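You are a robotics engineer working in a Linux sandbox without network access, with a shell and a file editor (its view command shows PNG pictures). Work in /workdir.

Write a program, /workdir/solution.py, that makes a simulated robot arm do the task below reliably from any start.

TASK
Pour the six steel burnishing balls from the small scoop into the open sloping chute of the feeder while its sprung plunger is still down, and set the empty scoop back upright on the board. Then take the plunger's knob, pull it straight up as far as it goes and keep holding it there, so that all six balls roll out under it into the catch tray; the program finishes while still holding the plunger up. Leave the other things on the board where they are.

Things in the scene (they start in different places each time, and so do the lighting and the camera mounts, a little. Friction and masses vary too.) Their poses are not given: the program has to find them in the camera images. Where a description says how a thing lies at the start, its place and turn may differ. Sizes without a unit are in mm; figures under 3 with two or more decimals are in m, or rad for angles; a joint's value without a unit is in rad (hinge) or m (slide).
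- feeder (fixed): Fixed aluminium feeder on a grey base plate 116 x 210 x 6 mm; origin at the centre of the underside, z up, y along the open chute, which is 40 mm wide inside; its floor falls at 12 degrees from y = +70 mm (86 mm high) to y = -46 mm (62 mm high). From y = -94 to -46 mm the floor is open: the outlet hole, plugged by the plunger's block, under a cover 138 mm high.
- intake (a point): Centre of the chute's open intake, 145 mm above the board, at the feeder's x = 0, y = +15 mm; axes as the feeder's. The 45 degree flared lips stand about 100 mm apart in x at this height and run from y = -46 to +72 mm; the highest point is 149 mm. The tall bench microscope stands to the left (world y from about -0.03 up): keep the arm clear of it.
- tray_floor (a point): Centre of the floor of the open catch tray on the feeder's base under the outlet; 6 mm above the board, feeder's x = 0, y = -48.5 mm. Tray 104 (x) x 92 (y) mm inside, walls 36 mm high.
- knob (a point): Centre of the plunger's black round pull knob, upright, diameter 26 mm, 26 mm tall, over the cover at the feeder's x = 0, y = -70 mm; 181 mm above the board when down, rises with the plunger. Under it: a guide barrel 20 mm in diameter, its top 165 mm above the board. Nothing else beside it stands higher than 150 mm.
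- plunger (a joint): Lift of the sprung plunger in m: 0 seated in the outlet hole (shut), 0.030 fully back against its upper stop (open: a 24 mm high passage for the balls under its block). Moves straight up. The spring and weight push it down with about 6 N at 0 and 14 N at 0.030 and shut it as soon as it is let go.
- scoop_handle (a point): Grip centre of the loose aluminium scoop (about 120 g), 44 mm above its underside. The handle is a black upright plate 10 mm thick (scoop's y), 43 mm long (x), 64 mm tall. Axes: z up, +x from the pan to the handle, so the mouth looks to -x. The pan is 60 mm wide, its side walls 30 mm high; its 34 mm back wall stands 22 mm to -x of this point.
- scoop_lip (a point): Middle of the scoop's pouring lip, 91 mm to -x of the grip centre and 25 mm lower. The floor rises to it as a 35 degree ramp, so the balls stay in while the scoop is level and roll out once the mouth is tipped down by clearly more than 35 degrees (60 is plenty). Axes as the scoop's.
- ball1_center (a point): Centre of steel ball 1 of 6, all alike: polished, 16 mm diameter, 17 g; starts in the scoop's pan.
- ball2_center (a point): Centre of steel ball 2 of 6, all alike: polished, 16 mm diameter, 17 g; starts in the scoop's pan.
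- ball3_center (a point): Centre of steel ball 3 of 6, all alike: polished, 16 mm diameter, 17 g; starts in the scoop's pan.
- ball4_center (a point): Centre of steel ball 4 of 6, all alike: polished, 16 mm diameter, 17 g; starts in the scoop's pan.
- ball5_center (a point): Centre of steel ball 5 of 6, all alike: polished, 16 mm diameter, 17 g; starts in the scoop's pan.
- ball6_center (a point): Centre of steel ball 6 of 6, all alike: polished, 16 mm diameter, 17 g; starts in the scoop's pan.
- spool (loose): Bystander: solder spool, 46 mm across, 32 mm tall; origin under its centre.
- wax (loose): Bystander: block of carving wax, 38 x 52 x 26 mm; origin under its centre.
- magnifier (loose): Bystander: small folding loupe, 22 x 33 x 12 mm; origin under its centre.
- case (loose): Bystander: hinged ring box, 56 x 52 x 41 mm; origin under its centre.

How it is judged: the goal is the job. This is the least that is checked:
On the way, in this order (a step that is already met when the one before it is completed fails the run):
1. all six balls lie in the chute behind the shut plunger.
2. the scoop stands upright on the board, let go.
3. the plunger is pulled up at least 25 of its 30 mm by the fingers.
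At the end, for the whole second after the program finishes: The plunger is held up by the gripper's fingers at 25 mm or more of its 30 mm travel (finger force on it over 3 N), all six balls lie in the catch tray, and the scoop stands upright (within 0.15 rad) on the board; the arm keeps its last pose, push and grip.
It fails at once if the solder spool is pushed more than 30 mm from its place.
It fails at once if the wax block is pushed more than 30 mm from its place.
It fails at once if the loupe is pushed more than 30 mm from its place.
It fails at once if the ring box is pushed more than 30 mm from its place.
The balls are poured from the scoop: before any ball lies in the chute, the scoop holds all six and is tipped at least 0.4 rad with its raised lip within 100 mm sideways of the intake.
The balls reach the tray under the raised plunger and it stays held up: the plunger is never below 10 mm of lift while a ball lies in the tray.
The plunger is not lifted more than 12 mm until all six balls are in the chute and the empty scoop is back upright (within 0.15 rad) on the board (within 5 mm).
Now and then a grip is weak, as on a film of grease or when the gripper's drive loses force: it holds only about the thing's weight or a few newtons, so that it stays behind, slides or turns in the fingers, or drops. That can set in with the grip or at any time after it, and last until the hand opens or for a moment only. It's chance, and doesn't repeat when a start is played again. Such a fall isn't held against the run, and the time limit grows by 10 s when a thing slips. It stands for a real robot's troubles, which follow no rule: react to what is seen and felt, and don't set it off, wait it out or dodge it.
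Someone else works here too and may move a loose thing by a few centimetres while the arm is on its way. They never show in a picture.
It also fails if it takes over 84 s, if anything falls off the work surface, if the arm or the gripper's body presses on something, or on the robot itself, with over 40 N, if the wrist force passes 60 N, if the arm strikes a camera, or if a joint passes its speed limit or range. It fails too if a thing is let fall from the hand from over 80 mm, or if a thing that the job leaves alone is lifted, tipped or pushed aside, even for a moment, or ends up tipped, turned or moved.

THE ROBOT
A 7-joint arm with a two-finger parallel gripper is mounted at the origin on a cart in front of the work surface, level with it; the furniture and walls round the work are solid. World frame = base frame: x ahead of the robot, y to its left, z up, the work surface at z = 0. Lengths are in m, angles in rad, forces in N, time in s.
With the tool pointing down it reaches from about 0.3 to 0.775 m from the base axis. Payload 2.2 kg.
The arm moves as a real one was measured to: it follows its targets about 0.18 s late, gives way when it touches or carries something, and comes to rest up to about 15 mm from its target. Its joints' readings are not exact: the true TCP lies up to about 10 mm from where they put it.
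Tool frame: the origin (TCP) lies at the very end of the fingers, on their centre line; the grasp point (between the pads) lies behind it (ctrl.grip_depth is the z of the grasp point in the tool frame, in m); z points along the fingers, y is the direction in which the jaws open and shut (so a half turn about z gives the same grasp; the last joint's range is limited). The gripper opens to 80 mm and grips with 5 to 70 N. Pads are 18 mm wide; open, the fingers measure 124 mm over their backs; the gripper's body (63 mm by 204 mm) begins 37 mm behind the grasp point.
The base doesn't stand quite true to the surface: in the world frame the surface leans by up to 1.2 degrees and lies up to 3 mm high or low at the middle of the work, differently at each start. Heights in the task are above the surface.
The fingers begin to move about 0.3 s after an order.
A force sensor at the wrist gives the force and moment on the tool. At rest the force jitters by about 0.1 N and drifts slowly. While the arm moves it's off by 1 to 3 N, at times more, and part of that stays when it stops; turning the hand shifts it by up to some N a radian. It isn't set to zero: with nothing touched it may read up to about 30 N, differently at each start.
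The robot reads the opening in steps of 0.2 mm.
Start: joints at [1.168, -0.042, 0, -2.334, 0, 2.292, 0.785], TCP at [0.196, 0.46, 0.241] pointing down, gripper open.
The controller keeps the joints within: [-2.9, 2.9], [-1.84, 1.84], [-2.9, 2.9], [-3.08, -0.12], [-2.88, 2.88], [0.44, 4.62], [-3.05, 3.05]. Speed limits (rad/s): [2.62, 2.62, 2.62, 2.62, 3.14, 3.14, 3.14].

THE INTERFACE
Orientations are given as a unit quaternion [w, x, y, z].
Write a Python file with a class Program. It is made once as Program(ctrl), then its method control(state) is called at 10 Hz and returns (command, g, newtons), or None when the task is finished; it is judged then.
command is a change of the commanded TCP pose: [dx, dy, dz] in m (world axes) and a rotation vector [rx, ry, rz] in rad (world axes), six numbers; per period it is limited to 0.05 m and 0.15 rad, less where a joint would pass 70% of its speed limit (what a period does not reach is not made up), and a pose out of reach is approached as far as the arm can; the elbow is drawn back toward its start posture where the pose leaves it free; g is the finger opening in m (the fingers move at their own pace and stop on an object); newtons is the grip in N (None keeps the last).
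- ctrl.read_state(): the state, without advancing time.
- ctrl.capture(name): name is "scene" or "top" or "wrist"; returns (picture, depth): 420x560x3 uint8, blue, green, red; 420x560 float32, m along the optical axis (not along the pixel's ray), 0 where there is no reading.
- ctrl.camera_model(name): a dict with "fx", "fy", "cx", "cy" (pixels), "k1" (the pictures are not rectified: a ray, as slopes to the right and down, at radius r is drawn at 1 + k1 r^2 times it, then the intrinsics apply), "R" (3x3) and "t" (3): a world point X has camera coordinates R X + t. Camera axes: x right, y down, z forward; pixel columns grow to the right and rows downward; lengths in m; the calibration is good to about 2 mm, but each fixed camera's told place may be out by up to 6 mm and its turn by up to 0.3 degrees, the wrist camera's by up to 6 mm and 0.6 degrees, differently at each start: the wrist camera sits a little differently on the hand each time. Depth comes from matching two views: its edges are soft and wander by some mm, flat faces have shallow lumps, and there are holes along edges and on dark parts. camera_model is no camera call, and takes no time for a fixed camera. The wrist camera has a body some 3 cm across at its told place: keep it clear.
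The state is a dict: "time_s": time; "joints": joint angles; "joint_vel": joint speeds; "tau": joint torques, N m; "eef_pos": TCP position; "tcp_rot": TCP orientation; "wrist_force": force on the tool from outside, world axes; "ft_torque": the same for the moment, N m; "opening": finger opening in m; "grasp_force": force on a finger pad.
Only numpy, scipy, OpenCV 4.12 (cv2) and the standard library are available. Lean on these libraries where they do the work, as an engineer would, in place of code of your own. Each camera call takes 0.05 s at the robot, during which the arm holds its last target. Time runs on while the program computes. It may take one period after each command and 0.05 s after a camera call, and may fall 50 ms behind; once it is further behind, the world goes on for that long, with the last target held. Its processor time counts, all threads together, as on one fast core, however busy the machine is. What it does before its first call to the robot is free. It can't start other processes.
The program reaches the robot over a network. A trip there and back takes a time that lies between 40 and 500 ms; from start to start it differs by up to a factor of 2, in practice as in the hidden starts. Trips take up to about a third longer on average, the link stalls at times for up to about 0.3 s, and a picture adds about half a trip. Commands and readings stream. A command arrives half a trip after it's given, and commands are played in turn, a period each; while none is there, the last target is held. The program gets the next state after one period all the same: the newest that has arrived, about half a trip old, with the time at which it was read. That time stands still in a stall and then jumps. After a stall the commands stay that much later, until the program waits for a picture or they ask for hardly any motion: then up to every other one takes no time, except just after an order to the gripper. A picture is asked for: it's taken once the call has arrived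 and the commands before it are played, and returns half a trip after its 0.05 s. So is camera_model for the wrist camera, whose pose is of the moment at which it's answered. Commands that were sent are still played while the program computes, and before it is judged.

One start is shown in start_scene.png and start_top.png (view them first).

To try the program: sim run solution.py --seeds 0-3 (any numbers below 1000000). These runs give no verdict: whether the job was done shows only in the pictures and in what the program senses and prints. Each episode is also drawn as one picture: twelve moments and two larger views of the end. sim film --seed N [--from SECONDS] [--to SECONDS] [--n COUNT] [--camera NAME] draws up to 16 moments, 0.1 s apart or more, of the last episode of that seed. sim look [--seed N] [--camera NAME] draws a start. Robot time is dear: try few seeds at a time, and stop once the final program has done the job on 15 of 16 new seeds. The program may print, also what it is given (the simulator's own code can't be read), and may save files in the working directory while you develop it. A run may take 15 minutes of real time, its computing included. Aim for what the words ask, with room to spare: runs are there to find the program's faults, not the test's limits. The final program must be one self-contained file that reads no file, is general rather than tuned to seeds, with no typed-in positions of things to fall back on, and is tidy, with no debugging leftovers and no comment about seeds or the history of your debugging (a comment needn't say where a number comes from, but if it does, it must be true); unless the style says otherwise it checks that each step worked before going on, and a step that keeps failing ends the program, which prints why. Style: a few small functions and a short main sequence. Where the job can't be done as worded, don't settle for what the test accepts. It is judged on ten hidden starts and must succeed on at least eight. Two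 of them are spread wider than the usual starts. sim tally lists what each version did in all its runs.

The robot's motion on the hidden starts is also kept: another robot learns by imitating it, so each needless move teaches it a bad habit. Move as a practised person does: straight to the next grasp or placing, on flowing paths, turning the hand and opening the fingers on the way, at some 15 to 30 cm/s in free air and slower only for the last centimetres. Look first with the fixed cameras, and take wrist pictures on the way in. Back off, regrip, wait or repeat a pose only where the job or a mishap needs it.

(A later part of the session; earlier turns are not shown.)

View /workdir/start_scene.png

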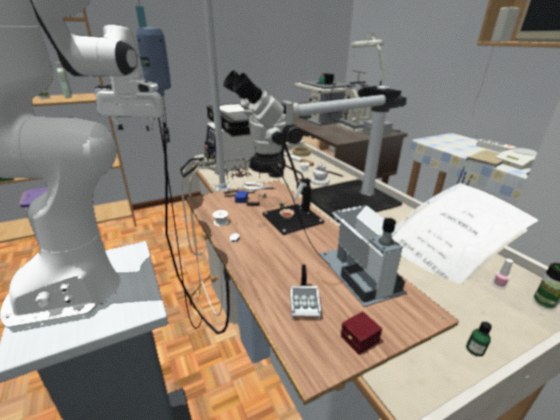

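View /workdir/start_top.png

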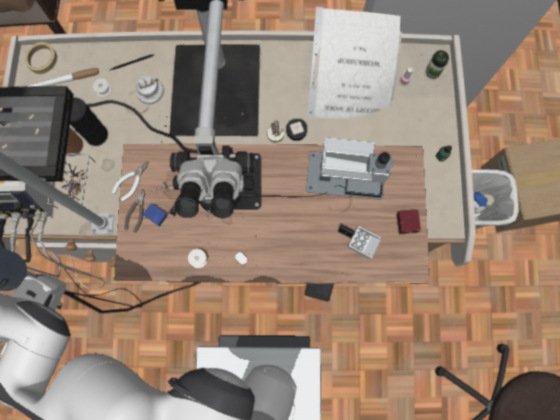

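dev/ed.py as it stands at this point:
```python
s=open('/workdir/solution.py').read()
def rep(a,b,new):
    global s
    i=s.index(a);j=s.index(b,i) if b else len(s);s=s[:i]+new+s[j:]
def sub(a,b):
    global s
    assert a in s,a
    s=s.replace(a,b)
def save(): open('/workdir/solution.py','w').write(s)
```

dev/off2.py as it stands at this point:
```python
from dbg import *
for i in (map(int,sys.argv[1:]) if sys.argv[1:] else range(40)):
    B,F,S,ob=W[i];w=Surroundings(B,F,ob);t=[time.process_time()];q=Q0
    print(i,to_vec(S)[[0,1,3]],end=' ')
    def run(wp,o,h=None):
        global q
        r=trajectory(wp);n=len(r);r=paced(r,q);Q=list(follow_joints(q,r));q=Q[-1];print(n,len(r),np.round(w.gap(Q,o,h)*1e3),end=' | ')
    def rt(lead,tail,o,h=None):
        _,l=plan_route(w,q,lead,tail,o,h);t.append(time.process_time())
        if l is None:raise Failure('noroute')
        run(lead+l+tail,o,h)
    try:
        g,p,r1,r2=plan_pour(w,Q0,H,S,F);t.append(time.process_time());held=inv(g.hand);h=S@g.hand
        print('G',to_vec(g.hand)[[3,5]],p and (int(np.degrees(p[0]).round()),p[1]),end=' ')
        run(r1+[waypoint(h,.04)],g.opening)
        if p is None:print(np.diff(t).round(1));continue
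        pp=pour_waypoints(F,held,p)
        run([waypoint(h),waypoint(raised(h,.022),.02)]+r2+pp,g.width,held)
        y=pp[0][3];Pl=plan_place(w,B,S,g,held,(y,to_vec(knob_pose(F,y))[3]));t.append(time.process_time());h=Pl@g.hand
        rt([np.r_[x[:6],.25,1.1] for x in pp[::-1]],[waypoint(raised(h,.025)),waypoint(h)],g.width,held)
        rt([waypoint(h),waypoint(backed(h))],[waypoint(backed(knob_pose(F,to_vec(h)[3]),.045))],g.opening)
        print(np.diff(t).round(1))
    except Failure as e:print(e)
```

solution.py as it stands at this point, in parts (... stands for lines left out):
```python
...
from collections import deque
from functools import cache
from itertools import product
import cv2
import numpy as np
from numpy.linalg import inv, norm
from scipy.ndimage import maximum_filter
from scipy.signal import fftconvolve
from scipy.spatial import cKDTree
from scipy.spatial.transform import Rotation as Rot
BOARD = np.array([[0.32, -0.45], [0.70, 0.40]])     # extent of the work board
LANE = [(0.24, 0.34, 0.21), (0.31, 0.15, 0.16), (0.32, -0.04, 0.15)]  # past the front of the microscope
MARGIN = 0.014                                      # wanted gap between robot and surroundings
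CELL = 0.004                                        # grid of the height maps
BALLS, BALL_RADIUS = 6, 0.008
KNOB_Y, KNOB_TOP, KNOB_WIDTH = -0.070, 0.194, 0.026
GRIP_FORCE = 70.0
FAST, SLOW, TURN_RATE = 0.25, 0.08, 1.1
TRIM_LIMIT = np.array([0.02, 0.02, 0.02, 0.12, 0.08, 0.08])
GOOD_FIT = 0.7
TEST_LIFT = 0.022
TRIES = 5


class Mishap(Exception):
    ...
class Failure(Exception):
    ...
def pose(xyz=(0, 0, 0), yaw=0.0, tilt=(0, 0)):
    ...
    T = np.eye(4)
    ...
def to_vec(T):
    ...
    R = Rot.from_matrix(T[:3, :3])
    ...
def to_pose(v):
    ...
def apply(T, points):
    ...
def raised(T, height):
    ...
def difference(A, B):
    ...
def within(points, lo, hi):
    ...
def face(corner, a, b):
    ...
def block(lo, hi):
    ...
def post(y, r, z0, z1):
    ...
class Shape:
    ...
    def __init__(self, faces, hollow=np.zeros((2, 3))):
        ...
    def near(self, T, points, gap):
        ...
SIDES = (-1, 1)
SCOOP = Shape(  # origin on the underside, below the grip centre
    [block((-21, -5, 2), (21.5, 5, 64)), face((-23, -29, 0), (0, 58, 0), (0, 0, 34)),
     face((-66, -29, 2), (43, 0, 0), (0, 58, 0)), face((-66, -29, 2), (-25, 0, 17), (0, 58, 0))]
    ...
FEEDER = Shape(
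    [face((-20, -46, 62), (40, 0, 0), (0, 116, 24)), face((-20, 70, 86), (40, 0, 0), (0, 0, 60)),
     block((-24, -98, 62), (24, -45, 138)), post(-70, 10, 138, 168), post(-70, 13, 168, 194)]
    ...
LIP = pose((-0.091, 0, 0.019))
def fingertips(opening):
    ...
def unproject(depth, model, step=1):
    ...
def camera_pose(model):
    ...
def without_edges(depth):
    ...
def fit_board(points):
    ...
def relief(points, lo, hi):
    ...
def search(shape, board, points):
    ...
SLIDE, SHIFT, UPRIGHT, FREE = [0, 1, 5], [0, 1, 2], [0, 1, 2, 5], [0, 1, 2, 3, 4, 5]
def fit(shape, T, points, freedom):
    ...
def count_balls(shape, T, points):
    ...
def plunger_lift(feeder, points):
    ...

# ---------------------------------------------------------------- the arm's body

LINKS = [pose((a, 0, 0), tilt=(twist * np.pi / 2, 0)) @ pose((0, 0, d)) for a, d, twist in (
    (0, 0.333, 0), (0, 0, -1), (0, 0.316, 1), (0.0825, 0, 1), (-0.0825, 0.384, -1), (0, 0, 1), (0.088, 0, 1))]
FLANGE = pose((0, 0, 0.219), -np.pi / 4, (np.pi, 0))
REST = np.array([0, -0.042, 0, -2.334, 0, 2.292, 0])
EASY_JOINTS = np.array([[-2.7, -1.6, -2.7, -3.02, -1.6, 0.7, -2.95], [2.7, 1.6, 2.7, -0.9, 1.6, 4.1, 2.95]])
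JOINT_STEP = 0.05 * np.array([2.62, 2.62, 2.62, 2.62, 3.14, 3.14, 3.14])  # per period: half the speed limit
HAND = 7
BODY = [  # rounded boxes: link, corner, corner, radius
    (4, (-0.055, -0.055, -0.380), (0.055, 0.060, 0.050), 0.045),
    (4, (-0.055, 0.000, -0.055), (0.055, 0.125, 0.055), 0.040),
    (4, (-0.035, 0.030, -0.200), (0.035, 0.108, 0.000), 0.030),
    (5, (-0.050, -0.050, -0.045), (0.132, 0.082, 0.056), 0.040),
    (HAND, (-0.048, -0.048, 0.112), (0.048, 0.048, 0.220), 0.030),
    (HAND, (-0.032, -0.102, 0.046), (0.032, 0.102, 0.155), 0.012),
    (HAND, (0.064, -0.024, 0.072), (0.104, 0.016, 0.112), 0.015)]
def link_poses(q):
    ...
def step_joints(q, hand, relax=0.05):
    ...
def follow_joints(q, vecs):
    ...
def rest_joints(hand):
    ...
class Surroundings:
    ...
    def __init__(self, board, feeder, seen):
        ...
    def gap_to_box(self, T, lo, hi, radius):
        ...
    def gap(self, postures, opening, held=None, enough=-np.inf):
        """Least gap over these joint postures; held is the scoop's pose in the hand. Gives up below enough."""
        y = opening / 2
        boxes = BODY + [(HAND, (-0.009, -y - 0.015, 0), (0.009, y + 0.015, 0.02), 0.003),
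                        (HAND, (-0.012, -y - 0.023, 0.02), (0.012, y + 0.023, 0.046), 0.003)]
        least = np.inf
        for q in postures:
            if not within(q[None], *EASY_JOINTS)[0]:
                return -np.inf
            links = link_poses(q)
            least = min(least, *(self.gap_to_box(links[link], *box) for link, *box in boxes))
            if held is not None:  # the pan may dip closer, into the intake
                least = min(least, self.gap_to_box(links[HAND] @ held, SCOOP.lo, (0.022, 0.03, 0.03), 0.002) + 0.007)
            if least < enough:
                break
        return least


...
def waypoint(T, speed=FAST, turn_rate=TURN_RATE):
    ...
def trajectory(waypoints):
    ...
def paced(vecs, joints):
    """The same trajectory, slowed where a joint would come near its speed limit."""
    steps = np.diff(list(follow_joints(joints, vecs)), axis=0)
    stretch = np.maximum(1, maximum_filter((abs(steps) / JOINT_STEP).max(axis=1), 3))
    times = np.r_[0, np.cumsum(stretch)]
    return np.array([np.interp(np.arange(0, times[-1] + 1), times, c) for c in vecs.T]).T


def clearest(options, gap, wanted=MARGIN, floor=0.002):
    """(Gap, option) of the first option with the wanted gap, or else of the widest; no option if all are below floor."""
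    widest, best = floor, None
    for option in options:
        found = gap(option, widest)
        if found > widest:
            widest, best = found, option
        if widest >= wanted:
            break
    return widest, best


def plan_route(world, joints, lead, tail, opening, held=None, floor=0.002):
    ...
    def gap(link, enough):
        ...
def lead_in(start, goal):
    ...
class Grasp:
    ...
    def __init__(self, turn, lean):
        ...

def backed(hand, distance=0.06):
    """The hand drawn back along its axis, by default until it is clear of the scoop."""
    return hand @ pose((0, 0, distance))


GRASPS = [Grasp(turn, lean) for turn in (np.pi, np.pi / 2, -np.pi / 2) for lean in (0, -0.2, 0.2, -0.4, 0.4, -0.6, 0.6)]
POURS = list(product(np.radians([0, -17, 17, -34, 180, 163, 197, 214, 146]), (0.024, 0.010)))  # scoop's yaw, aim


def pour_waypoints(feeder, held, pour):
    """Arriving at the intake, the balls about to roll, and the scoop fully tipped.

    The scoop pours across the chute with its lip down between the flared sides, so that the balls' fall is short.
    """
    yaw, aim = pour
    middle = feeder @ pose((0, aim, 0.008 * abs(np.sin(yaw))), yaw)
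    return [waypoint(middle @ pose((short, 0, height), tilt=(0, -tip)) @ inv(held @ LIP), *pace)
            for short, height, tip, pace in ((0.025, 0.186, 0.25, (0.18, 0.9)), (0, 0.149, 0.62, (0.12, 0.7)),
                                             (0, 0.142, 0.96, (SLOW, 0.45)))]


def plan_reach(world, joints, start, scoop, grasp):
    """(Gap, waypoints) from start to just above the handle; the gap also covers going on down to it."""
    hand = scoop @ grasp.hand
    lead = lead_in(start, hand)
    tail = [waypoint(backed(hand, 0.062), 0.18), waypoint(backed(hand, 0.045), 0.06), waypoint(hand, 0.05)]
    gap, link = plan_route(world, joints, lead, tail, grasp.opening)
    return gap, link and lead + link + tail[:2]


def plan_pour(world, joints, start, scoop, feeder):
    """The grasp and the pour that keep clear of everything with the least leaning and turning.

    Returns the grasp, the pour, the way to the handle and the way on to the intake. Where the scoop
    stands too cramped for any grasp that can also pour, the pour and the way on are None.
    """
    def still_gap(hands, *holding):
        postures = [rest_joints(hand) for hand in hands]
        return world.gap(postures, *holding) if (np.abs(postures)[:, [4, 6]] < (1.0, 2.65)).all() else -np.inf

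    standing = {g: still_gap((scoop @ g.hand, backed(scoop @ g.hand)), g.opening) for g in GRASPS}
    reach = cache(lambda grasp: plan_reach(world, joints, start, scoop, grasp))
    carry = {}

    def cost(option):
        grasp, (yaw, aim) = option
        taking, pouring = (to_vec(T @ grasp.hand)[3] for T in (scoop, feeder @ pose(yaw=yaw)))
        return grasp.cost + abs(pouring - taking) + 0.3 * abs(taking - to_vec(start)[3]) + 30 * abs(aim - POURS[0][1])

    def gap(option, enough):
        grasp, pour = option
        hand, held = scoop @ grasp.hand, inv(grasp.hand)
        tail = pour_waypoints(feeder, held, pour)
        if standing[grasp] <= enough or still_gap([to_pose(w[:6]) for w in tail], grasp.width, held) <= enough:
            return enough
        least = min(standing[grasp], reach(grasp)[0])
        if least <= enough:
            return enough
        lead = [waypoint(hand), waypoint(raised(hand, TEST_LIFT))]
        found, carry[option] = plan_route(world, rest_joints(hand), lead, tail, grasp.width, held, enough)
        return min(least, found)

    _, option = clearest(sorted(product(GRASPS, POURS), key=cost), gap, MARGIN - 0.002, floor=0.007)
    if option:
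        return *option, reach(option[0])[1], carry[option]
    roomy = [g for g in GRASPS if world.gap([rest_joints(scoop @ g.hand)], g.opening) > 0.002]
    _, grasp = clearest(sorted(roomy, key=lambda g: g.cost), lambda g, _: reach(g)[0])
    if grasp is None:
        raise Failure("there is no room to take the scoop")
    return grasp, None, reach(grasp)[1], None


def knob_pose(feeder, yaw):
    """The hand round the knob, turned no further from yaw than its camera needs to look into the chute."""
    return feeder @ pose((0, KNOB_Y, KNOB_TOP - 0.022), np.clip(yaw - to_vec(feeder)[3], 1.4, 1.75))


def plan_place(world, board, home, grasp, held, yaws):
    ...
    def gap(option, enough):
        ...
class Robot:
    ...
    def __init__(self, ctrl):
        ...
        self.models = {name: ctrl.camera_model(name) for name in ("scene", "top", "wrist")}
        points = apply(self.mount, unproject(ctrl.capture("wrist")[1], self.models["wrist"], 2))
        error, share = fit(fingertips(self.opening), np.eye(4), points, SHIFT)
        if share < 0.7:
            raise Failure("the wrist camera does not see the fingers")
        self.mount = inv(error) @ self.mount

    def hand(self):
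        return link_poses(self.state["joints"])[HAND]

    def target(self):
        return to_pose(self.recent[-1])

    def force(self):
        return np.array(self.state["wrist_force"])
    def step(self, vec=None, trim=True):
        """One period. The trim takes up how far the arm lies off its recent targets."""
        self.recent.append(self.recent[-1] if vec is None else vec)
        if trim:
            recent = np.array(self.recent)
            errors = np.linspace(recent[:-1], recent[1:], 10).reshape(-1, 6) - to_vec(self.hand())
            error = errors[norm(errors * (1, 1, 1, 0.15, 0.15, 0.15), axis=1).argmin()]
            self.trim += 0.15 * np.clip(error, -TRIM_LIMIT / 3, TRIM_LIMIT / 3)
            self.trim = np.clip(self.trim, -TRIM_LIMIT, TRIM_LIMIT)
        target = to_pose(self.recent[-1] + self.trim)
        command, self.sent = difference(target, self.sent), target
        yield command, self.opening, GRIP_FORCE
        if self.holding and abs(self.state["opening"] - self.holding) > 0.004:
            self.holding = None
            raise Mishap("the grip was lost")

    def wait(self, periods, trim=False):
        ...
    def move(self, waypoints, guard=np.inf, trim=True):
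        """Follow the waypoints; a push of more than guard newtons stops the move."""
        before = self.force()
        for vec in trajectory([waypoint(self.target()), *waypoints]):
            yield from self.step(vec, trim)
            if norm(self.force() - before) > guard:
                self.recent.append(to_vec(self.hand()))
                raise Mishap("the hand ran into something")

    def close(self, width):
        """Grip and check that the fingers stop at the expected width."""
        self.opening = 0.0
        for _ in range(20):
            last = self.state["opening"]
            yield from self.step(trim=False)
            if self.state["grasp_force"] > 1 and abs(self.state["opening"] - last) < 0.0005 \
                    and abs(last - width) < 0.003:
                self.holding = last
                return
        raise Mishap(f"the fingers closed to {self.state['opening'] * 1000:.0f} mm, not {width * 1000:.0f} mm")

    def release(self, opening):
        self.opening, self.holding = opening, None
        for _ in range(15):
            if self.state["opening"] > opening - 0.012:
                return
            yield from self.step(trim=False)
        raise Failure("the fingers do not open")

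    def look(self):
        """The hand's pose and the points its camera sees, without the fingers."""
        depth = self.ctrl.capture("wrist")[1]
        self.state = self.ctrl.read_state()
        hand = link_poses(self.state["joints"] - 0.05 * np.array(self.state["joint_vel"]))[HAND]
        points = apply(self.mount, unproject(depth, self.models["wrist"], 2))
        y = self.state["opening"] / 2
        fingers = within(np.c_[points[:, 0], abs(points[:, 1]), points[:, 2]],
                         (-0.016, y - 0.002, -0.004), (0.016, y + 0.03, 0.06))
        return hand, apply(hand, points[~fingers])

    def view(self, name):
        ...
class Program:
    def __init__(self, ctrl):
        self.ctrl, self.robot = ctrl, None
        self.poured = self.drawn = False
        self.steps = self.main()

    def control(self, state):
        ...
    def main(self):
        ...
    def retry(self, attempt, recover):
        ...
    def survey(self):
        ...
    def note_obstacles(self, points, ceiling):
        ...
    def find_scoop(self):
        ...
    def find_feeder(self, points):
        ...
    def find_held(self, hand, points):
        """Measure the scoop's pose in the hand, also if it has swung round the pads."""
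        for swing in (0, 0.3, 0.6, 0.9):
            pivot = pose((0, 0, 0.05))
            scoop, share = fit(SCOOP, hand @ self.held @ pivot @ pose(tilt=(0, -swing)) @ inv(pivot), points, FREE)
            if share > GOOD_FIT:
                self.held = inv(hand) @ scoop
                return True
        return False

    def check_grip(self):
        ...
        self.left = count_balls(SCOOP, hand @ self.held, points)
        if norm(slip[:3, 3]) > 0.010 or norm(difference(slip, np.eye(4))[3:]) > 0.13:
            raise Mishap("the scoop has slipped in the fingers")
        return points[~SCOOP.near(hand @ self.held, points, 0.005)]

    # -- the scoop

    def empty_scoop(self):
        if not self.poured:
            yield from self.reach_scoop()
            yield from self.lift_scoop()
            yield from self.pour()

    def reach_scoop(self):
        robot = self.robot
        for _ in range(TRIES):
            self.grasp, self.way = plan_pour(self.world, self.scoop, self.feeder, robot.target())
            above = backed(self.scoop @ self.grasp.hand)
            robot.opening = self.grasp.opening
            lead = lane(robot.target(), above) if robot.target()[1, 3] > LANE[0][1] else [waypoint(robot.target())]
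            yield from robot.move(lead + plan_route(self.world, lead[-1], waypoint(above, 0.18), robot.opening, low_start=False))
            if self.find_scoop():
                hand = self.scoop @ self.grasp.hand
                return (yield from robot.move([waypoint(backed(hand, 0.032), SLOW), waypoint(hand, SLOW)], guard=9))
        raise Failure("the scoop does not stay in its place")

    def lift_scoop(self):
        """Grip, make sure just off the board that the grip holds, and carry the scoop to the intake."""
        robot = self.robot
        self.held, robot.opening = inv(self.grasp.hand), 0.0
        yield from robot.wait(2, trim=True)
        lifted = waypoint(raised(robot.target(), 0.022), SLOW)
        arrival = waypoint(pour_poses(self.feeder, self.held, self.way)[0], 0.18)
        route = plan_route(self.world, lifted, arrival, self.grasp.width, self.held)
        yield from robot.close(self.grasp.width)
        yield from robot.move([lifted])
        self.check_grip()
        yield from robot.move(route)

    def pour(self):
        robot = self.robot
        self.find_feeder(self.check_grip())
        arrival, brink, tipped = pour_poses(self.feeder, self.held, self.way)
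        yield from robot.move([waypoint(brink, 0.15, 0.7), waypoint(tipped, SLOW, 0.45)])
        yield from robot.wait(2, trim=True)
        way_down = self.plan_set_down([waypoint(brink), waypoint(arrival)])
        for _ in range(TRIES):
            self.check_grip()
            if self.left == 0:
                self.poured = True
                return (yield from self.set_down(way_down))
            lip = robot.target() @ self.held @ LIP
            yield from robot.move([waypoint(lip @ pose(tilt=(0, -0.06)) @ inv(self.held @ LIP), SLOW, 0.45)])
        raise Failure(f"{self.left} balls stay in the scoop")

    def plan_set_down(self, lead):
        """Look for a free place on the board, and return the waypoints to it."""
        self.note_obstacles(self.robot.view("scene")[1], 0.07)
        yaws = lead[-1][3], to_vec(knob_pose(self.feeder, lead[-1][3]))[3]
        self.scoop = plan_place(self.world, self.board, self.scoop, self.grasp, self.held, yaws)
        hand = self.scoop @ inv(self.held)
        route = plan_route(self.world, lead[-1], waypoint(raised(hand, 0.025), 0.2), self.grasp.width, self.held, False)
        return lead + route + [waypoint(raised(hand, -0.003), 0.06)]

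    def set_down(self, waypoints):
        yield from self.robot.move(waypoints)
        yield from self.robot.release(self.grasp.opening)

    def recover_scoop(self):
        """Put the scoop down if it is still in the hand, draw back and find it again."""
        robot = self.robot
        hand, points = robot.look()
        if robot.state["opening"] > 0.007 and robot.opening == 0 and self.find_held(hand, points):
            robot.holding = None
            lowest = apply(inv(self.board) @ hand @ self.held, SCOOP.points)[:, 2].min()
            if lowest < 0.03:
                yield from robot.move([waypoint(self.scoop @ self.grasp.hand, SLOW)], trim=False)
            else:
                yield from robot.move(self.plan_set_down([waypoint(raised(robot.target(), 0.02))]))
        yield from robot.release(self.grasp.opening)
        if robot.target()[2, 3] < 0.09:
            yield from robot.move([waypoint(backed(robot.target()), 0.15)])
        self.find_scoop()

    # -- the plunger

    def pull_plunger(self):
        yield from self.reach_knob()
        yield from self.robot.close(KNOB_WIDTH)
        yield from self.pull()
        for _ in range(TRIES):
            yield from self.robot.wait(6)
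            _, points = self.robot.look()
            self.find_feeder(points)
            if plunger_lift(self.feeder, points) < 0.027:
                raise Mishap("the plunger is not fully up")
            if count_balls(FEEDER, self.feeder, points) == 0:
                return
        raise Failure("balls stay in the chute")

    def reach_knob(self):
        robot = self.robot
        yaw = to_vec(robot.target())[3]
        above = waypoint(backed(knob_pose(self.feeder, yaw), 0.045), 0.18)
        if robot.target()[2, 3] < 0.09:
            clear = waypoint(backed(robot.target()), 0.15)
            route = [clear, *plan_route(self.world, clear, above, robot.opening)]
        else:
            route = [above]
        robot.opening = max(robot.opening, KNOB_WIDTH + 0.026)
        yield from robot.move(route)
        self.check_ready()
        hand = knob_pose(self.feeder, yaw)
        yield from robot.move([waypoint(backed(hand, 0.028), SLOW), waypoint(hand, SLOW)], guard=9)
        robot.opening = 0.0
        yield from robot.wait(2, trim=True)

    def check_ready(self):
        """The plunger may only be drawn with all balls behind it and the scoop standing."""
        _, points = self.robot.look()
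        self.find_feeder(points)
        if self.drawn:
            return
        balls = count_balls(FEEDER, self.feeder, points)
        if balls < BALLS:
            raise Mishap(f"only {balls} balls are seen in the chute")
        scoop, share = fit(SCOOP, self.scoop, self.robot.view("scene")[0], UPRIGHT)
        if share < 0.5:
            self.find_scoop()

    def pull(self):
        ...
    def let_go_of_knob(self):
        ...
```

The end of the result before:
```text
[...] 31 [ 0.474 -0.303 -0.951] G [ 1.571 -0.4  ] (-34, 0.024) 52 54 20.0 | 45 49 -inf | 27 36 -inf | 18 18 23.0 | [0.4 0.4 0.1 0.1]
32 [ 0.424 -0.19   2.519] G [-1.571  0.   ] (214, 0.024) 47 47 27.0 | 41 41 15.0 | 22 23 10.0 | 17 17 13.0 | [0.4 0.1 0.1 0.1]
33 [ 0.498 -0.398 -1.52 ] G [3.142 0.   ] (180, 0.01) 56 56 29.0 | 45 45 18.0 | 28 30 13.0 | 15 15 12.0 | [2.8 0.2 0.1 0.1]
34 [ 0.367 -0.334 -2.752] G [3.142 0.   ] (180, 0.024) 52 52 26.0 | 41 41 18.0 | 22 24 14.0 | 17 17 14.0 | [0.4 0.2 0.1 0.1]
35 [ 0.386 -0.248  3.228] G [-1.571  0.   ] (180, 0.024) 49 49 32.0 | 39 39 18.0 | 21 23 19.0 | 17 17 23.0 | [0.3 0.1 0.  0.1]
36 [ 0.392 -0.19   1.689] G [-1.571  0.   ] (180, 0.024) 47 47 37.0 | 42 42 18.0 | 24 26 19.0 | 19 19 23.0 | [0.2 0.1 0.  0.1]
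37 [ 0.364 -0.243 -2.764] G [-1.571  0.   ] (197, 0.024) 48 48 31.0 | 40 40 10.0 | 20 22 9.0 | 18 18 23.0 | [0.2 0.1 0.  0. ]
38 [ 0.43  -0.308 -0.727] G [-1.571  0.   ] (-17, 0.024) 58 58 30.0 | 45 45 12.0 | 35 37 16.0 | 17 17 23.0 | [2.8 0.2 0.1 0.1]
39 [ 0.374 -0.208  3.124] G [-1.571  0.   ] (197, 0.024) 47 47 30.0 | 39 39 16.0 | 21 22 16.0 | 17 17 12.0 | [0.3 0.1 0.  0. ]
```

```bash
cd /workdir; cat > dev/e3.py <<'E'
from ed import *
sub("POURS = list(product(np.radians([0, -17, 17, -34, 180, 163, 197, 214, 146]), (0.024, 0.010)))  # scoop's yaw, aim",
"AIMS = (0.024, 0.010)  # where along the chute the lip goes\nPOURS = list(product(np.radians([*range(-45, 31, 15), *range(135, 226, 15)]), AIMS))  # with the scoop's yaw")
sub("0.008 * abs(np.sin(yaw))","0.011 * abs(np.sin(yaw))")
sub('''        least = np.inf
        for q in postures:
            if not within(q[None], *EASY_JOINTS)[0]:
                return -np.inf
''','''        least = np.inf
        for q in postures:
            if not within(q[None], *EASY_JOINTS)[0]:
                return -np.inf
''')
sub("-1.6, 0.7, -2.95], [2.7, 1.6, 2.7, -0.9, 1.6, 4.1, 2.95]","-1.3, 0.7, -2.9], [2.7, 1.6, 2.7, -0.9, 1.3, 4.1, 2.9]")
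rep("    def still_gap","    _, option = clearest(sorted(product","""    @cache
    def taking(grasp):
        hand = scoop @ grasp.hand
        gap = world.gap(map(rest_joints, (hand, backed(hand))), grasp.opening)
        if gap < 0.005:
            return gap, None
        found, route = plan_reach(world, joints, start, scoop, grasp)
        return min(gap, found), route

    def cost(option):
        grasp, (yaw, aim) = option
        taken, poured = (to_vec(T @ grasp.hand)[3] for T in (scoop, feeder @ pose(yaw=yaw)))
        turning = abs(poured - taken) + 0.3 * abs(taken - to_vec(start)[3])
        return grasp.cost + turning + 1.2 * abs(np.sin(yaw)) + 30 * abs(aim - AIMS[0])

    def gap(option, enough):
        grasp, pour = option
        hand, held = scoop @ grasp.hand, inv(grasp.hand)
        if taking(grasp)[0] <= enough:
            return enough
        tail, holding = pour_waypoints(feeder, held, pour), (grasp.width, held, enough)
        if world.gap([rest_joints(to_pose(tail[-1][:6]))], *holding) <= enough:
            return enough
        slowly = trajectory([*tail, tail[-1] + (0, 0, 1e-3, 0, 0, 0, -SLOW + 1e-3, 0)])
        least = min(taking(grasp)[0], world.gap(follow_joints(rest_joints(to_pose(tail[0][:6])), slowly), *holding))
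        if least <= enough:
            return enough
        lead = [waypoint(hand), waypoint(raised(hand, TEST_LIFT))]
        found, carry[option] = plan_route(world, rest_joints(hand), lead, tail[:2], *holding)
        return min(least, found)

    carry = {}
""")
sub("trajectory([*tail, tail[-1] + (0, 0, 1e-3, 0, 0, 0, -SLOW + 1e-3, 0)])","[*trajectory(tail), *[tail[-1][:6]] * 8]")
sub("gap, MARGIN - 0.002, floor=0.007)","gap, MARGIN - 0.003, floor=0.007)")
rep("        return *option, reach(","def knob_pose","""        return *option, taking(option[0])[1], carry[option]
    _, grasp = clearest(sorted(GRASPS, key=lambda g: g.cost), lambda g, _: taking(g)[0])
    if grasp is None:
        raise Failure("there is no room to take the scoop")
    return grasp, None, taking(grasp)[1], None


""")
save()
E
python3 dev/e3.py;export OMP_NUM_THREADS=1 OPENBLAS_NUM_THREADS=1; for k in 0 1 2 3; do python3 dev/off2.py $(seq $((k*10)) $((k*10+9))) > dev/o$k.txt & done; wait; cat dev/o?.txt
```

```text
0 [ 0.369 -0.229  2.052] G [-1.571  0.   ] (180, 0.024) 48 48 35.0 | 40 40 18.0 | 20 22 19.0 | 17 17 13.0 | [0.3 0.2 0.1 0.1]
1 [ 0.358 -0.244  2.716] G [-1.571  0.   ] (195, 0.024) 48 48 23.0 | 40 40 14.0 | 21 22 17.0 | 19 19 23.0 | [0.4 0.2 0.1 0.1]
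2 [ 0.503 -0.125  0.703] G [1.571 0.2  ] (0, 0.024) 60 60 8.0 | 46 46 10.0 | 26 28 14.0 | 18 18 13.0 | [2.  0.3 0.3 0.2]
3 [ 0.482 -0.24  -0.745] G [3.142 0.   ] (-15, 0.024) 50 51 18.0 | 44 44 17.0 | 26 28 17.0 | 20 20 14.0 | [0.5 0.2 0.2 0.1]
4 [ 0.436 -0.172 -1.571] G [3.142 0.   ] (-15, 0.024) 47 47 25.0 | 46 46 17.0 | 27 29 11.0 | 16 16 13.0 | [0.2 0.1 0.1 0. ]
5 [ 0.406 -0.199 -1.736] G [ 1.571 -0.4  ] (15, 0.024) 47 63 12.0 | 50 55 13.0 | 29 30 14.0 | 20 27 23.0 | [3.5 0.9 0.  0.1]
6 [ 0.426 -0.334 -1.754] G [3.142 0.   ] (225, 0.024) 52 52 18.0 | 39 39 15.0 | 21 21 15.0 | 18 18 23.0 | [0.2 0.1 0.  0. ]
7 [ 0.449 -0.205  0.237] G [1.571 0.   ] (0, 0.024) 48 48 20.0 | 45 50 13.0 | 27 37 14.0 | 18 18 18.0 | [0.2 0.1 0.1 0.1]
8 [ 0.429 -0.258  0.855] G [1.571 0.   ] (-15, 0.01) 50 51 29.0 | 46 46 1.0 | 28 30 0.0 | 15 15 14.0 | [3.  0.1 0.1 0.1]
9 [ 0.385 -0.25  -1.83 ] G [3.142 0.   ] (225, 0.024) 49 49 22.0 | 40 40 16.0 | 20 20 9.0 | 17 17 16.0 | [0.2 0.1 0.  0.1]
10 [ 0.406 -0.154  2.772] G [ 3.142 -0.2  ] (180, 0.024) 45 45 33.0 | 40 40 18.0 | 21 24 19.0 | 19 19 23.0 | [0.8 0.2 0.1 0.1]
11 [ 0.401 -0.282 -2.068] G [3.142 0.   ] (180, 0.024) 50 50 34.0 | 40 40 18.0 | 22 24 14.0 | 17 17 14.0 | [0.4 0.1 0.  0.1]
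12 [ 0.476 -0.301 -0.317] G [-1.571  0.2  ] (-30, 0.01) 57 57 26.0 | 43 44 12.0 | 26 30 7.0 | 34 34 19.0 | [0.7 0.1 0.1 0.1]
13 [ 0.498 -0.063  0.858] there is no room to take the scoop
14 [ 0.497 -0.224  1.321] G [1.571 0.   ] (0, 0.024) 50 52 28.0 | 44 48 18.0 | 26 35 19.0 | 17 17 19.0 | [0.2 0.2 0.1 0.1]
15 [ 0.39  -0.194  2.807] G [-1.571  0.   ] (195, 0.024) 47 47 24.0 | 41 41 18.0 | 22 23 14.0 | 18 18 16.0 | [0.2 0.1 0.1 0. ]
16 [ 0.428 -0.18  -1.425] G [3.142 0.   ] (-30, 0.024) 47 47 14.0 | 45 45 12.0 | 27 29 15.0 | 17 17 12.0 | [0.2 0.1 0.1 0.1]
17 [ 0.442 -0.129  2.358] G [-1.571  0.   ] (225, 0.024) 46 46 14.0 | 44 44 16.0 | 25 25 16.0 | 19 19 17.0 | [1.1 0.1 0.1 0. ]
18 [ 0.518 -0.33   1.455] G [3.142 0.   ] (135, 0.01) 57 57 27.0 | 44 44 15.0 | 28 30 15.0 | 16 16 17.0 | [3.8 0.1 0.1 0. ]
19 [ 0.443 -0.084 -1.456] G [1.571 0.   ] (180, 0.024) 51 51 12.0 | 46 46 12.0 | 29 31 13.0 | 18 18 12.0 | [4.7 0.3 0.2 0.1]
20 [ 0.468 -0.179  1.507] G [1.571 0.   ] (0, 0.024) 57 57 25.0 | 44 51 -inf | 26 39 -inf | 17 17 18.0 | [1.1 0.4 0.1 0.1]
21 [ 0.472 -0.157  3.194] G [-1.571  0.   ] (210, 0.024) 51 51 12.0 | 41 41 15.0 | 23 23 16.0 | 18 18 16.0 | [0.9 0.2 0.1 0. ]
22 [ 0.42  -0.197  0.625] G [ 1.571 -0.2  ] (30, 0.01) 48 50 16.0 | 46 46 16.0 | 28 29 16.0 | 17 17 13.0 | [0.5 0.1 0.1 0. ]
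23 [ 0.449 -0.12   0.951] G [-1.571 -0.4  ] (180, 0.024) 48 53 21.0 | 48 68 18.0 | 20 22 19.0 | 17 17 23.0 | [2.7 0.1 0.  0.1]
24 [ 0.458 -0.191  0.066] G [ 3.142 -0.2  ] (-30, 0.024) 59 59 -inf | 45 45 11.0 | 28 30 16.0 | 17 17 15.0 | [1.8 0.1 0.  0.1]
25 [ 0.449 -0.199  0.224] G [1.571 0.4  ] (15, 0.024) 48 48 18.0 | 48 48 12.0 | 27 28 16.0 | 17 19 13.0 | [3.6 0.1 0.1 0. ]
26 [ 0.456 -0.282 -0.731] G [ 1.571 -0.4  ] (30, 0.024) 51 54 22.0 | 47 47 16.0 | 29 29 16.0 | 15 15 14.0 | [3.8 0.1 0.1 0.1]
27 [ 0.515 -0.079  2.579] G [-1.571 -0.6  ] (15, 0.024) 48 57 19.0 | 54 57 -47.0 | noroute
28 [ 0.414 -0.26  -1.877] G [ 3.142 -0.2  ] (180, 0.024) 50 51 26.0 | 41 42 18.0 | 23 25 19.0 | 19 19 23.0 | [0.6 0.1 0.  0.1]
29 [ 0.38  -0.218  1.326] G [-1.571  0.   ] (0, 0.024) 47 47 30.0 | 46 55 -inf | 29 42 -inf | 18 18 23.0 | [0.2 0.1 0.  0.1]
30 [ 0.46  -0.169  0.917] G [1.571 0.2  ] (0, 0.01) 47 48 17.0 | 49 50 -0.0 | 26 30 2.0 | 16 16 18.0 | [4.8 0.1 0.1 0.1]
31 [ 0.474 -0.303 -0.951] G [ 1.571 -0.4  ] (-45, 0.024) 52 54 20.0 | 44 47 15.0 | 27 32 15.0 | 18 18 23.0 | [0.5 0.2 0.1 0.1]
32 [ 0.424 -0.19   2.519] G [-1.571  0.   ] (225, 0.024) 47 47 27.0 | 42 42 15.0 | 24 24 15.0 | 17 17 13.0 | [0.5 0.1 0.1 0. ]
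33 [ 0.498 -0.398 -1.52 ] G [3.142 0.   ] (180, 0.01) 56 56 29.0 | 45 45 18.0 | 28 30 13.0 | 15 15 12.0 | [3.6 0.2 0.1 0.1]
34 [ 0.367 -0.334 -2.752] G [3.142 0.   ] (180, 0.024) 52 52 26.0 | 41 41 18.0 | 22 24 14.0 | 17 17 14.0 | [0.4 0.2 0.1 0.1]
35 [ 0.386 -0.248  3.228] G [-1.571  0.   ] (180, 0.024) 49 49 32.0 | 39 39 18.0 | 21 23 19.0 | 17 17 23.0 | [0.4 0.2 0.1 0.1]
36 [ 0.392 -0.19   1.689] G [-1.571  0.   ] (180, 0.024) 47 47 37.0 | 42 42 18.0 | 24 26 19.0 | 19 19 23.0 | [0.3 0.2 0.1 0.1]
37 [ 0.364 -0.243 -2.764] G [-1.571  0.   ] (195, 0.024) 48 48 31.0 | 40 40 14.0 | 20 22 10.0 | 18 18 23.0 | [0.4 0.2 0.  0.1]
38 [ 0.43  -0.308 -0.727] G [-1.571  0.   ] (-15, 0.024) 58 58 30.0 | 45 45 13.0 | 42 44 17.0 | 17 17 23.0 | [2.8 0.1 0.1 0.1]
39 [ 0.374 -0.208  3.124] G [-1.571  0.   ] (195, 0.024) 47 47 30.0 | 39 39 17.0 | 21 23 17.0 | 17 17 13.0 | [0.3 0.1 0.  0. ]
```

```bash
cd /workdir; cat > dev/e4.py <<'E'
from ed import *
sub("-1.3, 0.7, -2.9], [2.7, 1.6, 2.7, -0.9, 1.3, 4.1, 2.9]","-1.6, 0.7, -2.9], [2.7, 1.6, 2.7, -0.9, 1.6, 4.1, 2.9]")
sub('def clearest','''def rehearse(joints, waypoints, dwell=8):
    """The joints in each period of a move and of a short stay at its end."""
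    vecs = paced(trajectory(waypoints), joints)
    return list(follow_joints(joints, [*vecs, *[vecs[-1]] * dwell]))


def clearest''')
rep("def plan_reach","def knob_pose",'''def plan_reach(world, joints, start, hand, opening):
    """(Gap, waypoints to just above the handle, joints once down at it)."""
    if world.gap(map(rest_joints, (hand, backed(hand))), opening) < 0.005:
        return 0, None, None
    lead = lead_in(start, hand)
    tail = [waypoint(backed(hand, 0.062), 0.18), waypoint(backed(hand, 0.045), 0.06), waypoint(hand, 0.05)]
    _, link = plan_route(world, joints, lead, tail, opening)
    if link is None:
        return 0, None, None
    postures = rehearse(joints, lead + link + tail)
    return world.gap(postures, opening), lead + link + tail[:2], postures[-1]


def plan_carry(world, joints, hand, feeder, grasp, pour, floor):
    """(Gap, waypoints) from the lifted scoop to the intake; the gap also covers the pour."""
    holding = grasp.width, inv(grasp.hand), floor
    lead = [waypoint(hand), waypoint(raised(hand, TEST_LIFT), 0.03)]
    tail = pour_waypoints(feeder, inv(grasp.hand), pour)
    arrived, _, tipped = (to_pose(w[:6]) for w in tail)
    if world.gap([rest_joints(tipped)], *holding) <= floor or \\
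            world.gap(follow_joints(rest_joints(arrived), trajectory(tail)), *holding) <= floor:
        return 0, None
    _, link = plan_route(world, joints, lead, tail[:2], *holding)
    return (world.gap(rehearse(joints, lead + link + tail), *holding), link) if link else (0, None)


def plan_pour(world, joints, start, scoop, feeder):
    """The grasp and the pour that keep clear of everything with the least leaning and turning.

    Returns the grasp, the pour, the way to the handle and the way on to the intake. Where the scoop
    stands too cramped for any grasp that can also pour, the pour and the way on are None.
    """
    reach, carry = cache(lambda grasp: plan_reach(world, joints, start, scoop @ grasp.hand, grasp.opening)), {}

    def cost(option):
        grasp, (yaw, aim) = option
        taken, poured = (to_vec(T @ grasp.hand)[3] for T in (scoop, feeder @ pose(yaw=yaw)))
        turning = abs(poured - taken) + 0.3 * abs(taken - to_vec(start)[3])
        return grasp.cost + turning + 1.2 * abs(np.sin(yaw)) + 30 * abs(aim - AIMS[0])

    def gap(option, floor):
        grasp, pour = option
        reach_gap, _, at_handle = reach(grasp)
        if reach_gap <= floor:
            return 0
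        carry_gap, carry[option] = plan_carry(world, at_handle, scoop @ grasp.hand, feeder, grasp, pour, floor)
        return min(reach_gap, carry_gap)

    _, option = clearest(sorted(product(GRASPS, POURS), key=cost), gap, MARGIN - 0.004, floor=0.007)
    if option:
        return *option, reach(option[0])[1], carry[option]
    _, grasp = clearest(sorted(GRASPS, key=lambda g: g.cost), lambda g, _: reach(g)[0])
    if grasp is None:
        raise Failure("there is no room to take the scoop")
    return grasp, None, reach(grasp)[1], None


''')
# executor
sub("trajectory([waypoint(self.target()), *waypoints]):","paced(trajectory([waypoint(self.target()), *waypoints]), self.joints()):")
sub('''    def hand(self):
        return link_poses(self.state["joints"])[HAND]
''','''    def joints(self):
        return np.array(self.state["joints"])

    def hand(self):
        return link_poses(self.joints())[HAND]
''')
sub('''self.state["joints"] - 0.05 *''','''self.joints() - 0.08 *''')
sub("TRIM_LIMIT = np.array([0.02, 0.02, 0.02, 0.12, 0.08, 0.08])","TRIM_STEP = np.array([1, 1, 1, 5, 4, 4]) / 1000    # most the trim changes in a period")
sub('''            self.trim += 0.15 * np.clip(error, -TRIM_LIMIT / 3, TRIM_LIMIT / 3)
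            self.trim = np.clip(self.trim, -TRIM_LIMIT, TRIM_LIMIT)
''','''            self.trim = np.clip(self.trim + np.clip(0.15 * error, -TRIM_STEP, TRIM_STEP), -40 * TRIM_STEP, 40 * TRIM_STEP)
''')
rep("    def close(self","    def release",'''    def grip(self, width):
        """Let the arm settle, close the fingers and check that they stop at the expected width."""
        for _ in range(20):
            if norm(difference(self.target(), self.hand())[:3]) < 0.012:
                break
            yield from self.step()
        self.opening = 0.0
        for period in range(20):
            last = self.state["opening"]
            yield from self.step(trim=period < 4)
            if self.state["grasp_force"] > 1 and abs(self.state["opening"] - last) < 0.002 \\
                    and abs(self.state["opening"] - width) < 0.003:
                self.holding = self.state["opening"]
                return
        raise Mishap(f"the fingers closed to {self.state['opening'] * 1000:.0f} mm, not {width * 1000:.0f} mm")

''')
sub('''        """Follow the waypoints; a push of more than guard newtons stops the move."""''','''        """Follow the waypoints; a push of more than guard newtons stops the move."""''')
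sub("for swing in (0, 0.3, 0.6, 0.9):","for swing in (0, 0.25, 0.5, 0.75, 1.0):")
rep("    def empty_scoop","    def recover_scoop",'''    def empty_scoop(self):
        while not self.poured:
            carry = yield from self.reach_scoop()
            yield from self.lift_scoop()
            if carry:
                yield from self.robot.move([*carry, pour_waypoints(self.feeder, self.held, self.way)[0]])
                yield from self.pour()
            else:
                yield from self.move_scoop_out()

    def reach_scoop(self):
        """Bring the open fingers round the handle. Returns the way on from there to the intake."""
        robot = self.robot
        for _ in range(TRIES):
            self.grasp, self.way, route, carry = plan_pour(self.world, robot.joints(), robot.target(), self.scoop, self.feeder)
            robot.opening = self.grasp.opening
            yield from robot.move(route)
            if self.find_scoop():
                hand = self.scoop @ self.grasp.hand
                yield from robot.move([waypoint(backed(hand, 0.03), SLOW), waypoint(hand, SLOW)], guard=9)
                return carry
        raise Failure("the scoop does not stay in its place")

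    def lift_scoop(self):
        """Grip, and make sure just off the board that the grip holds."""
        robot = self.robot
        self.held = inv(self.grasp.hand)
        yield from robot.grip(self.grasp.width)
        yield from robot.move([waypoint(raised(robot.target(), TEST_LIFT), SLOW)])
        self.check_grip()
        if robot.state["grasp_force"] < GRIP_FORCE / 2:
            raise Mishap("the grip is weak")

    def move_scoop_out(self):
        """Carry a cramped scoop into the open, where it can be taken in a way that pours."""
        if self.moved_out:
            raise Failure("there is no way to take the scoop and pour")
        self.moved_out = True
        self.scoop = pose((-0.06, -0.06, 0)) @ self.scoop
        yield from self.set_down(self.plan_set_down([]))
        yield from self.robot.move([waypoint(backed(self.robot.target()), 0.15)])

    def pour(self):
        robot = self.robot
        self.find_feeder(self.check_grip())
        arrival, brink, tipped = pour_waypoints(self.feeder, self.held, self.way)
        yield from robot.move([brink, tipped])
        yield from robot.wait(2, trim=True)
        way_down = self.plan_set_down([np.r_[w[:6], FAST, TURN_RATE] for w in (brink, arrival)])
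        for _ in range(TRIES):
            self.check_grip()
            if self.left == 0:
                self.poured = True
                return (yield from self.set_down(way_down))
            lip = robot.target() @ self.held @ LIP
            yield from robot.move([waypoint(lip @ pose(tilt=(0, -0.05)) @ inv(self.held @ LIP), SLOW, 0.45)])
        raise Failure("balls stay in the scoop")

    def plan_set_down(self, lead):
        """Look for a free place on the board, and return the waypoints to it."""
        lead = [waypoint(self.robot.target()), *lead]
        self.note_obstacles(self.robot.view("scene")[1], 0.07)
        yaws = lead[-1][3], to_vec(knob_pose(self.feeder, lead[-1][3]))[3]
        self.scoop = plan_place(self.world, self.board, self.scoop, self.grasp, self.held, yaws)
        hand = self.scoop @ inv(self.held)
        tail = [waypoint(raised(hand, 0.025), 0.2), waypoint(raised(hand, -0.003), 0.06)]
        return self.route(lead, tail, self.grasp.width, self.held)

    def route(self, lead, tail, opening, held=None):
        _, link = plan_route(self.world, self.robot.joints(), lead, tail, opening, held, floor=-0.003)
        if link is None:
            raise Failure("there is no free way for the arm")
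        return lead[1:] + link + tail

    def set_down(self, waypoints):
        yield from self.robot.move(waypoints)
        yield from self.robot.release(self.grasp.opening)

''')
sub("self.poured = self.drawn = False","self.moved_out = self.poured = self.drawn = False")
sub("self.robot.close(KNOB_WIDTH)","self.robot.grip(KNOB_WIDTH)")
rep("    def reach_knob","    def check_ready",'''    def reach_knob(self):
        robot = self.robot
        yaw = to_vec(robot.target())[3]
        route = [waypoint(backed(knob_pose(self.feeder, yaw), back), speed) for back, speed in ((0.052, 0.2), (0.036, 0.06))]
        if robot.target()[2, 3] < 0.15:
            route = self.route([waypoint(robot.target()), waypoint(backed(robot.target()), 0.15)], route, robot.opening)
        yield from robot.move(route, opening=KNOB_WIDTH + 0.028)
        self.check_ready()
        hand = knob_pose(self.feeder, yaw)
        yield from robot.move([waypoint(backed(hand, 0.027), SLOW), waypoint(hand, SLOW)], guard=9)

''')
sub("yield from robot.move(route, opening=KNOB_WIDTH + 0.028)","robot.opening = max(robot.opening, KNOB_WIDTH + 0.026)\n        yield from robot.move(route)")
sub("if balls < BALLS:","if balls < 0:")
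save()
E
python3 dev/e4.py;export OMP_NUM_THREADS=1 OPENBLAS_NUM_THREADS=1; for k in 0 1 2 3; do python3 dev/off2.py $(seq $((k*10)) $((k*10+9))) > dev/o$k.txt & done; wait; cat dev/o?.txt
```

```text
0 [ 0.369 -0.229  2.052] G [-1.571  0.   ] (180, 0.024) 48 48 35.0 | 40 40 18.0 | 20 22 19.0 | 17 17 13.0 | [0.5 0.2 0.1 0.1]
1 [ 0.358 -0.244  2.716] G [-1.571  0.   ] (195, 0.024) 48 48 23.0 | 40 40 14.0 | 21 22 17.0 | 19 19 23.0 | [0.6 0.1 0.1 0.1]
2 [ 0.503 -0.125  0.703] G [1.571 0.2  ] (0, 0.024) 60 60 8.0 | 46 46 10.0 | 26 28 14.0 | 18 18 13.0 | [4.4 0.2 0.2 0.1]
3 [ 0.482 -0.24  -0.745] G [3.142 0.   ] (-15, 0.024) 50 51 18.0 | 44 44 17.0 | 26 28 17.0 | 20 20 14.0 | [0.4 0.1 0.1 0.1]
4 [ 0.436 -0.172 -1.571] G [3.142 0.   ] (-15, 0.024) 47 47 25.0 | 46 46 17.0 | 27 29 11.0 | 16 16 13.0 | [0.3 0.1 0.1 0.1]
5 [ 0.406 -0.199 -1.736] G [ 1.571 -0.4  ] (0, 0.024) 47 63 12.0 | 47 60 13.0 | noroute
6 [ 0.426 -0.334 -1.754] G [3.142 0.   ] (225, 0.024) 52 52 18.0 | 39 39 15.0 | 21 21 15.0 | 18 18 23.0 | [0.5 0.2 0.1 0.1]
7 [ 0.449 -0.205  0.237] G [1.571 0.   ] (0, 0.024) 48 48 20.0 | 45 50 13.0 | 27 37 14.0 | 18 18 18.0 | [0.5 0.2 0.1 0.1]
8 [ 0.429 -0.258  0.855] G [1.571 0.   ] (30, 0.01) 50 51 29.0 | 46 46 12.0 | 28 32 16.0 | 17 17 23.0 | [0.8 0.2 0.1 0.1]
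9 [ 0.385 -0.25  -1.83 ] G [3.142 0.   ] (225, 0.024) 49 49 22.0 | 40 40 16.0 | 20 20 9.0 | 17 17 16.0 | [0.4 0.2 0.  0.1]
10 [ 0.406 -0.154  2.772] G [ 3.142 -0.2  ] (180, 0.024) 45 45 33.0 | 40 40 18.0 | 21 24 19.0 | 19 19 23.0 | [1.  0.1 0.  0.1]
11 [ 0.401 -0.282 -2.068] G [3.142 0.   ] (180, 0.024) 50 50 34.0 | 40 40 18.0 | 22 24 14.0 | 17 17 14.0 | [0.4 0.1 0.1 0.1]
12 [ 0.476 -0.301 -0.317] G [ 1.571 -0.4  ] (15, 0.01) 53 55 15.0 | 48 48 15.0 | 30 32 17.0 | 15 15 16.0 | [1.5 0.2 0.3 0.1]
13 [ 0.498 -0.063  0.858] G [3.142 0.6  ] None 57 57 13.0 | [0.5]
14 [ 0.497 -0.224  1.321] G [1.571 0.   ] (0, 0.024) 50 52 28.0 | 44 48 18.0 | 26 35 19.0 | 17 17 19.0 | [0.4 0.4 0.1 0.1]
15 [ 0.39  -0.194  2.807] G [-1.571  0.   ] (195, 0.024) 47 47 24.0 | 41 41 18.0 | 22 23 14.0 | 18 18 16.0 | [0.5 0.1 0.1 0.1]
16 [ 0.428 -0.18  -1.425] G [1.571 0.   ] (-15, 0.024) 47 47 24.0 | 46 48 18.0 | 27 33 18.0 | 18 18 20.0 | [0.8 0.2 0.1 0.1]
17 [ 0.442 -0.129  2.358] G [-1.571  0.   ] (225, 0.024) 46 46 14.0 | 44 44 16.0 | 25 25 16.0 | 19 19 17.0 | [2.1 0.2 0.1 0.1]
18 [ 0.518 -0.33   1.455] G [3.142 0.   ] (135, 0.01) 57 57 27.0 | 44 44 15.0 | 28 30 15.0 | 16 16 17.0 | [5.7 0.2 0.2 0.1]
19 [ 0.443 -0.084 -1.456] G [1.571 0.   ] (-15, 0.024) 51 51 12.0 | 47 48 11.0 | 28 32 17.0 | 19 19 23.0 | [3.7 0.2 0.1 0.1]
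20 [ 0.468 -0.179  1.507] G [-1.571 -0.6  ] (165, 0.024) 47 60 29.0 | 42 45 17.0 | 21 22 17.0 | 18 18 23.0 | [9.4 0.2 0.1 0.1]
21 [ 0.472 -0.157  3.194] G [-1.571  0.   ] (210, 0.024) 51 51 12.0 | 41 41 15.0 | 23 23 16.0 | 18 18 16.0 | [1.5 0.2 0.1 0.1]
22 [ 0.42  -0.197  0.625] G [-1.571  0.   ] (30, 0.024) 47 47 27.0 | 46 46 13.0 | 28 31 14.0 | 18 18 23.0 | [0.6 0.2 0.  0.1]
23 [ 0.449 -0.12   0.951] G [-1.571 -0.4  ] (180, 0.024) 48 53 21.0 | 48 68 18.0 | 20 22 19.0 | 17 17 23.0 | [3.8 0.1 0.  0.1]
24 [ 0.458 -0.191  0.066] there is no room to take the scoop
25 [ 0.449 -0.199  0.224] G [1.571 0.4  ] (15, 0.024) 48 48 18.0 | 48 48 12.0 | 27 28 16.0 | 17 19 13.0 | [4.7 0.1 0.1 0. ]
26 [ 0.456 -0.282 -0.731] G [-1.571  0.   ] (30, 0.024) 57 57 23.0 | 47 47 16.0 | 28 32 16.0 | 17 17 23.0 | [4.7 0.2 0.1 0.1]
27 [ 0.515 -0.079  2.579] G [-1.571 -0.6  ] (15, 0.01) 48 57 19.0 | 54 60 10.0 | 29 35 1.0 | 20 33 14.0 | [3.6 0.2 0.1 0.1]
28 [ 0.414 -0.26  -1.877] G [ 3.142 -0.2  ] (180, 0.024) 50 51 26.0 | 41 42 18.0 | 23 25 19.0 | 19 19 23.0 | [1.5 0.2 0.1 0.1]
29 [ 0.38  -0.218  1.326] G [-1.571  0.   ] (30, 0.024) 47 47 30.0 | 45 45 16.0 | 27 30 16.0 | 18 18 23.0 | [0.6 0.2 0.1 0.1]
30 [ 0.46  -0.169  0.917] G [1.571 0.2  ] (-15, 0.01) 47 48 17.0 | 45 45 13.0 | 26 28 9.0 | 16 16 19.0 | [8.3 0.2 0.  0.1]
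31 [ 0.474 -0.303 -0.951] G [ 1.571 -0.4  ] (0, 0.024) 52 54 20.0 | 45 45 18.0 | 27 28 16.0 | 18 18 23.0 | [0.4 0.4 0.1 0.1]
32 [ 0.424 -0.19   2.519] G [-1.571  0.   ] (225, 0.024) 47 47 27.0 | 42 42 15.0 | 24 24 15.0 | 17 17 13.0 | [1.3 0.1 0.1 0. ]
33 [ 0.498 -0.398 -1.52 ] G [3.142 0.   ] (180, 0.01) 56 56 29.0 | 45 45 18.0 | 28 30 13.0 | 15 15 12.0 | [1.8 0.1 0.1 0. ]
34 [ 0.367 -0.334 -2.752] G [3.142 0.   ] (180, 0.024) 52 52 26.0 | 41 41 18.0 | 22 24 14.0 | 17 17 14.0 | [0.3 0.1 0.1 0. ]
35 [ 0.386 -0.248  3.228] G [-1.571  0.   ] (180, 0.024) 49 49 32.0 | 39 39 18.0 | 21 23 19.0 | 17 17 23.0 | [0.5 0.2 0.1 0.1]
36 [ 0.392 -0.19   1.689] G [-1.571  0.   ] (180, 0.024) 47 47 37.0 | 42 42 18.0 | 24 26 19.0 | 19 19 23.0 | [0.3 0.1 0.  0.1]
37 [ 0.364 -0.243 -2.764] G [-1.571  0.   ] (195, 0.024) 48 48 31.0 | 40 40 14.0 | 20 22 10.0 | 18 18 23.0 | [0.4 0.1 0.  0.1]
38 [ 0.43  -0.308 -0.727] G [-1.571  0.   ] (-15, 0.024) 58 58 30.0 | 45 45 13.0 | 42 44 17.0 | 17 17 23.0 | [3.7 0.3 0.1 0.2]
39 [ 0.374 -0.208  3.124] G [-1.571  0.   ] (195, 0.024) 47 47 30.0 | 39 39 17.0 | 21 23 17.0 | 17 17 13.0 | [0.7 0.2 0.1 0.1]
```

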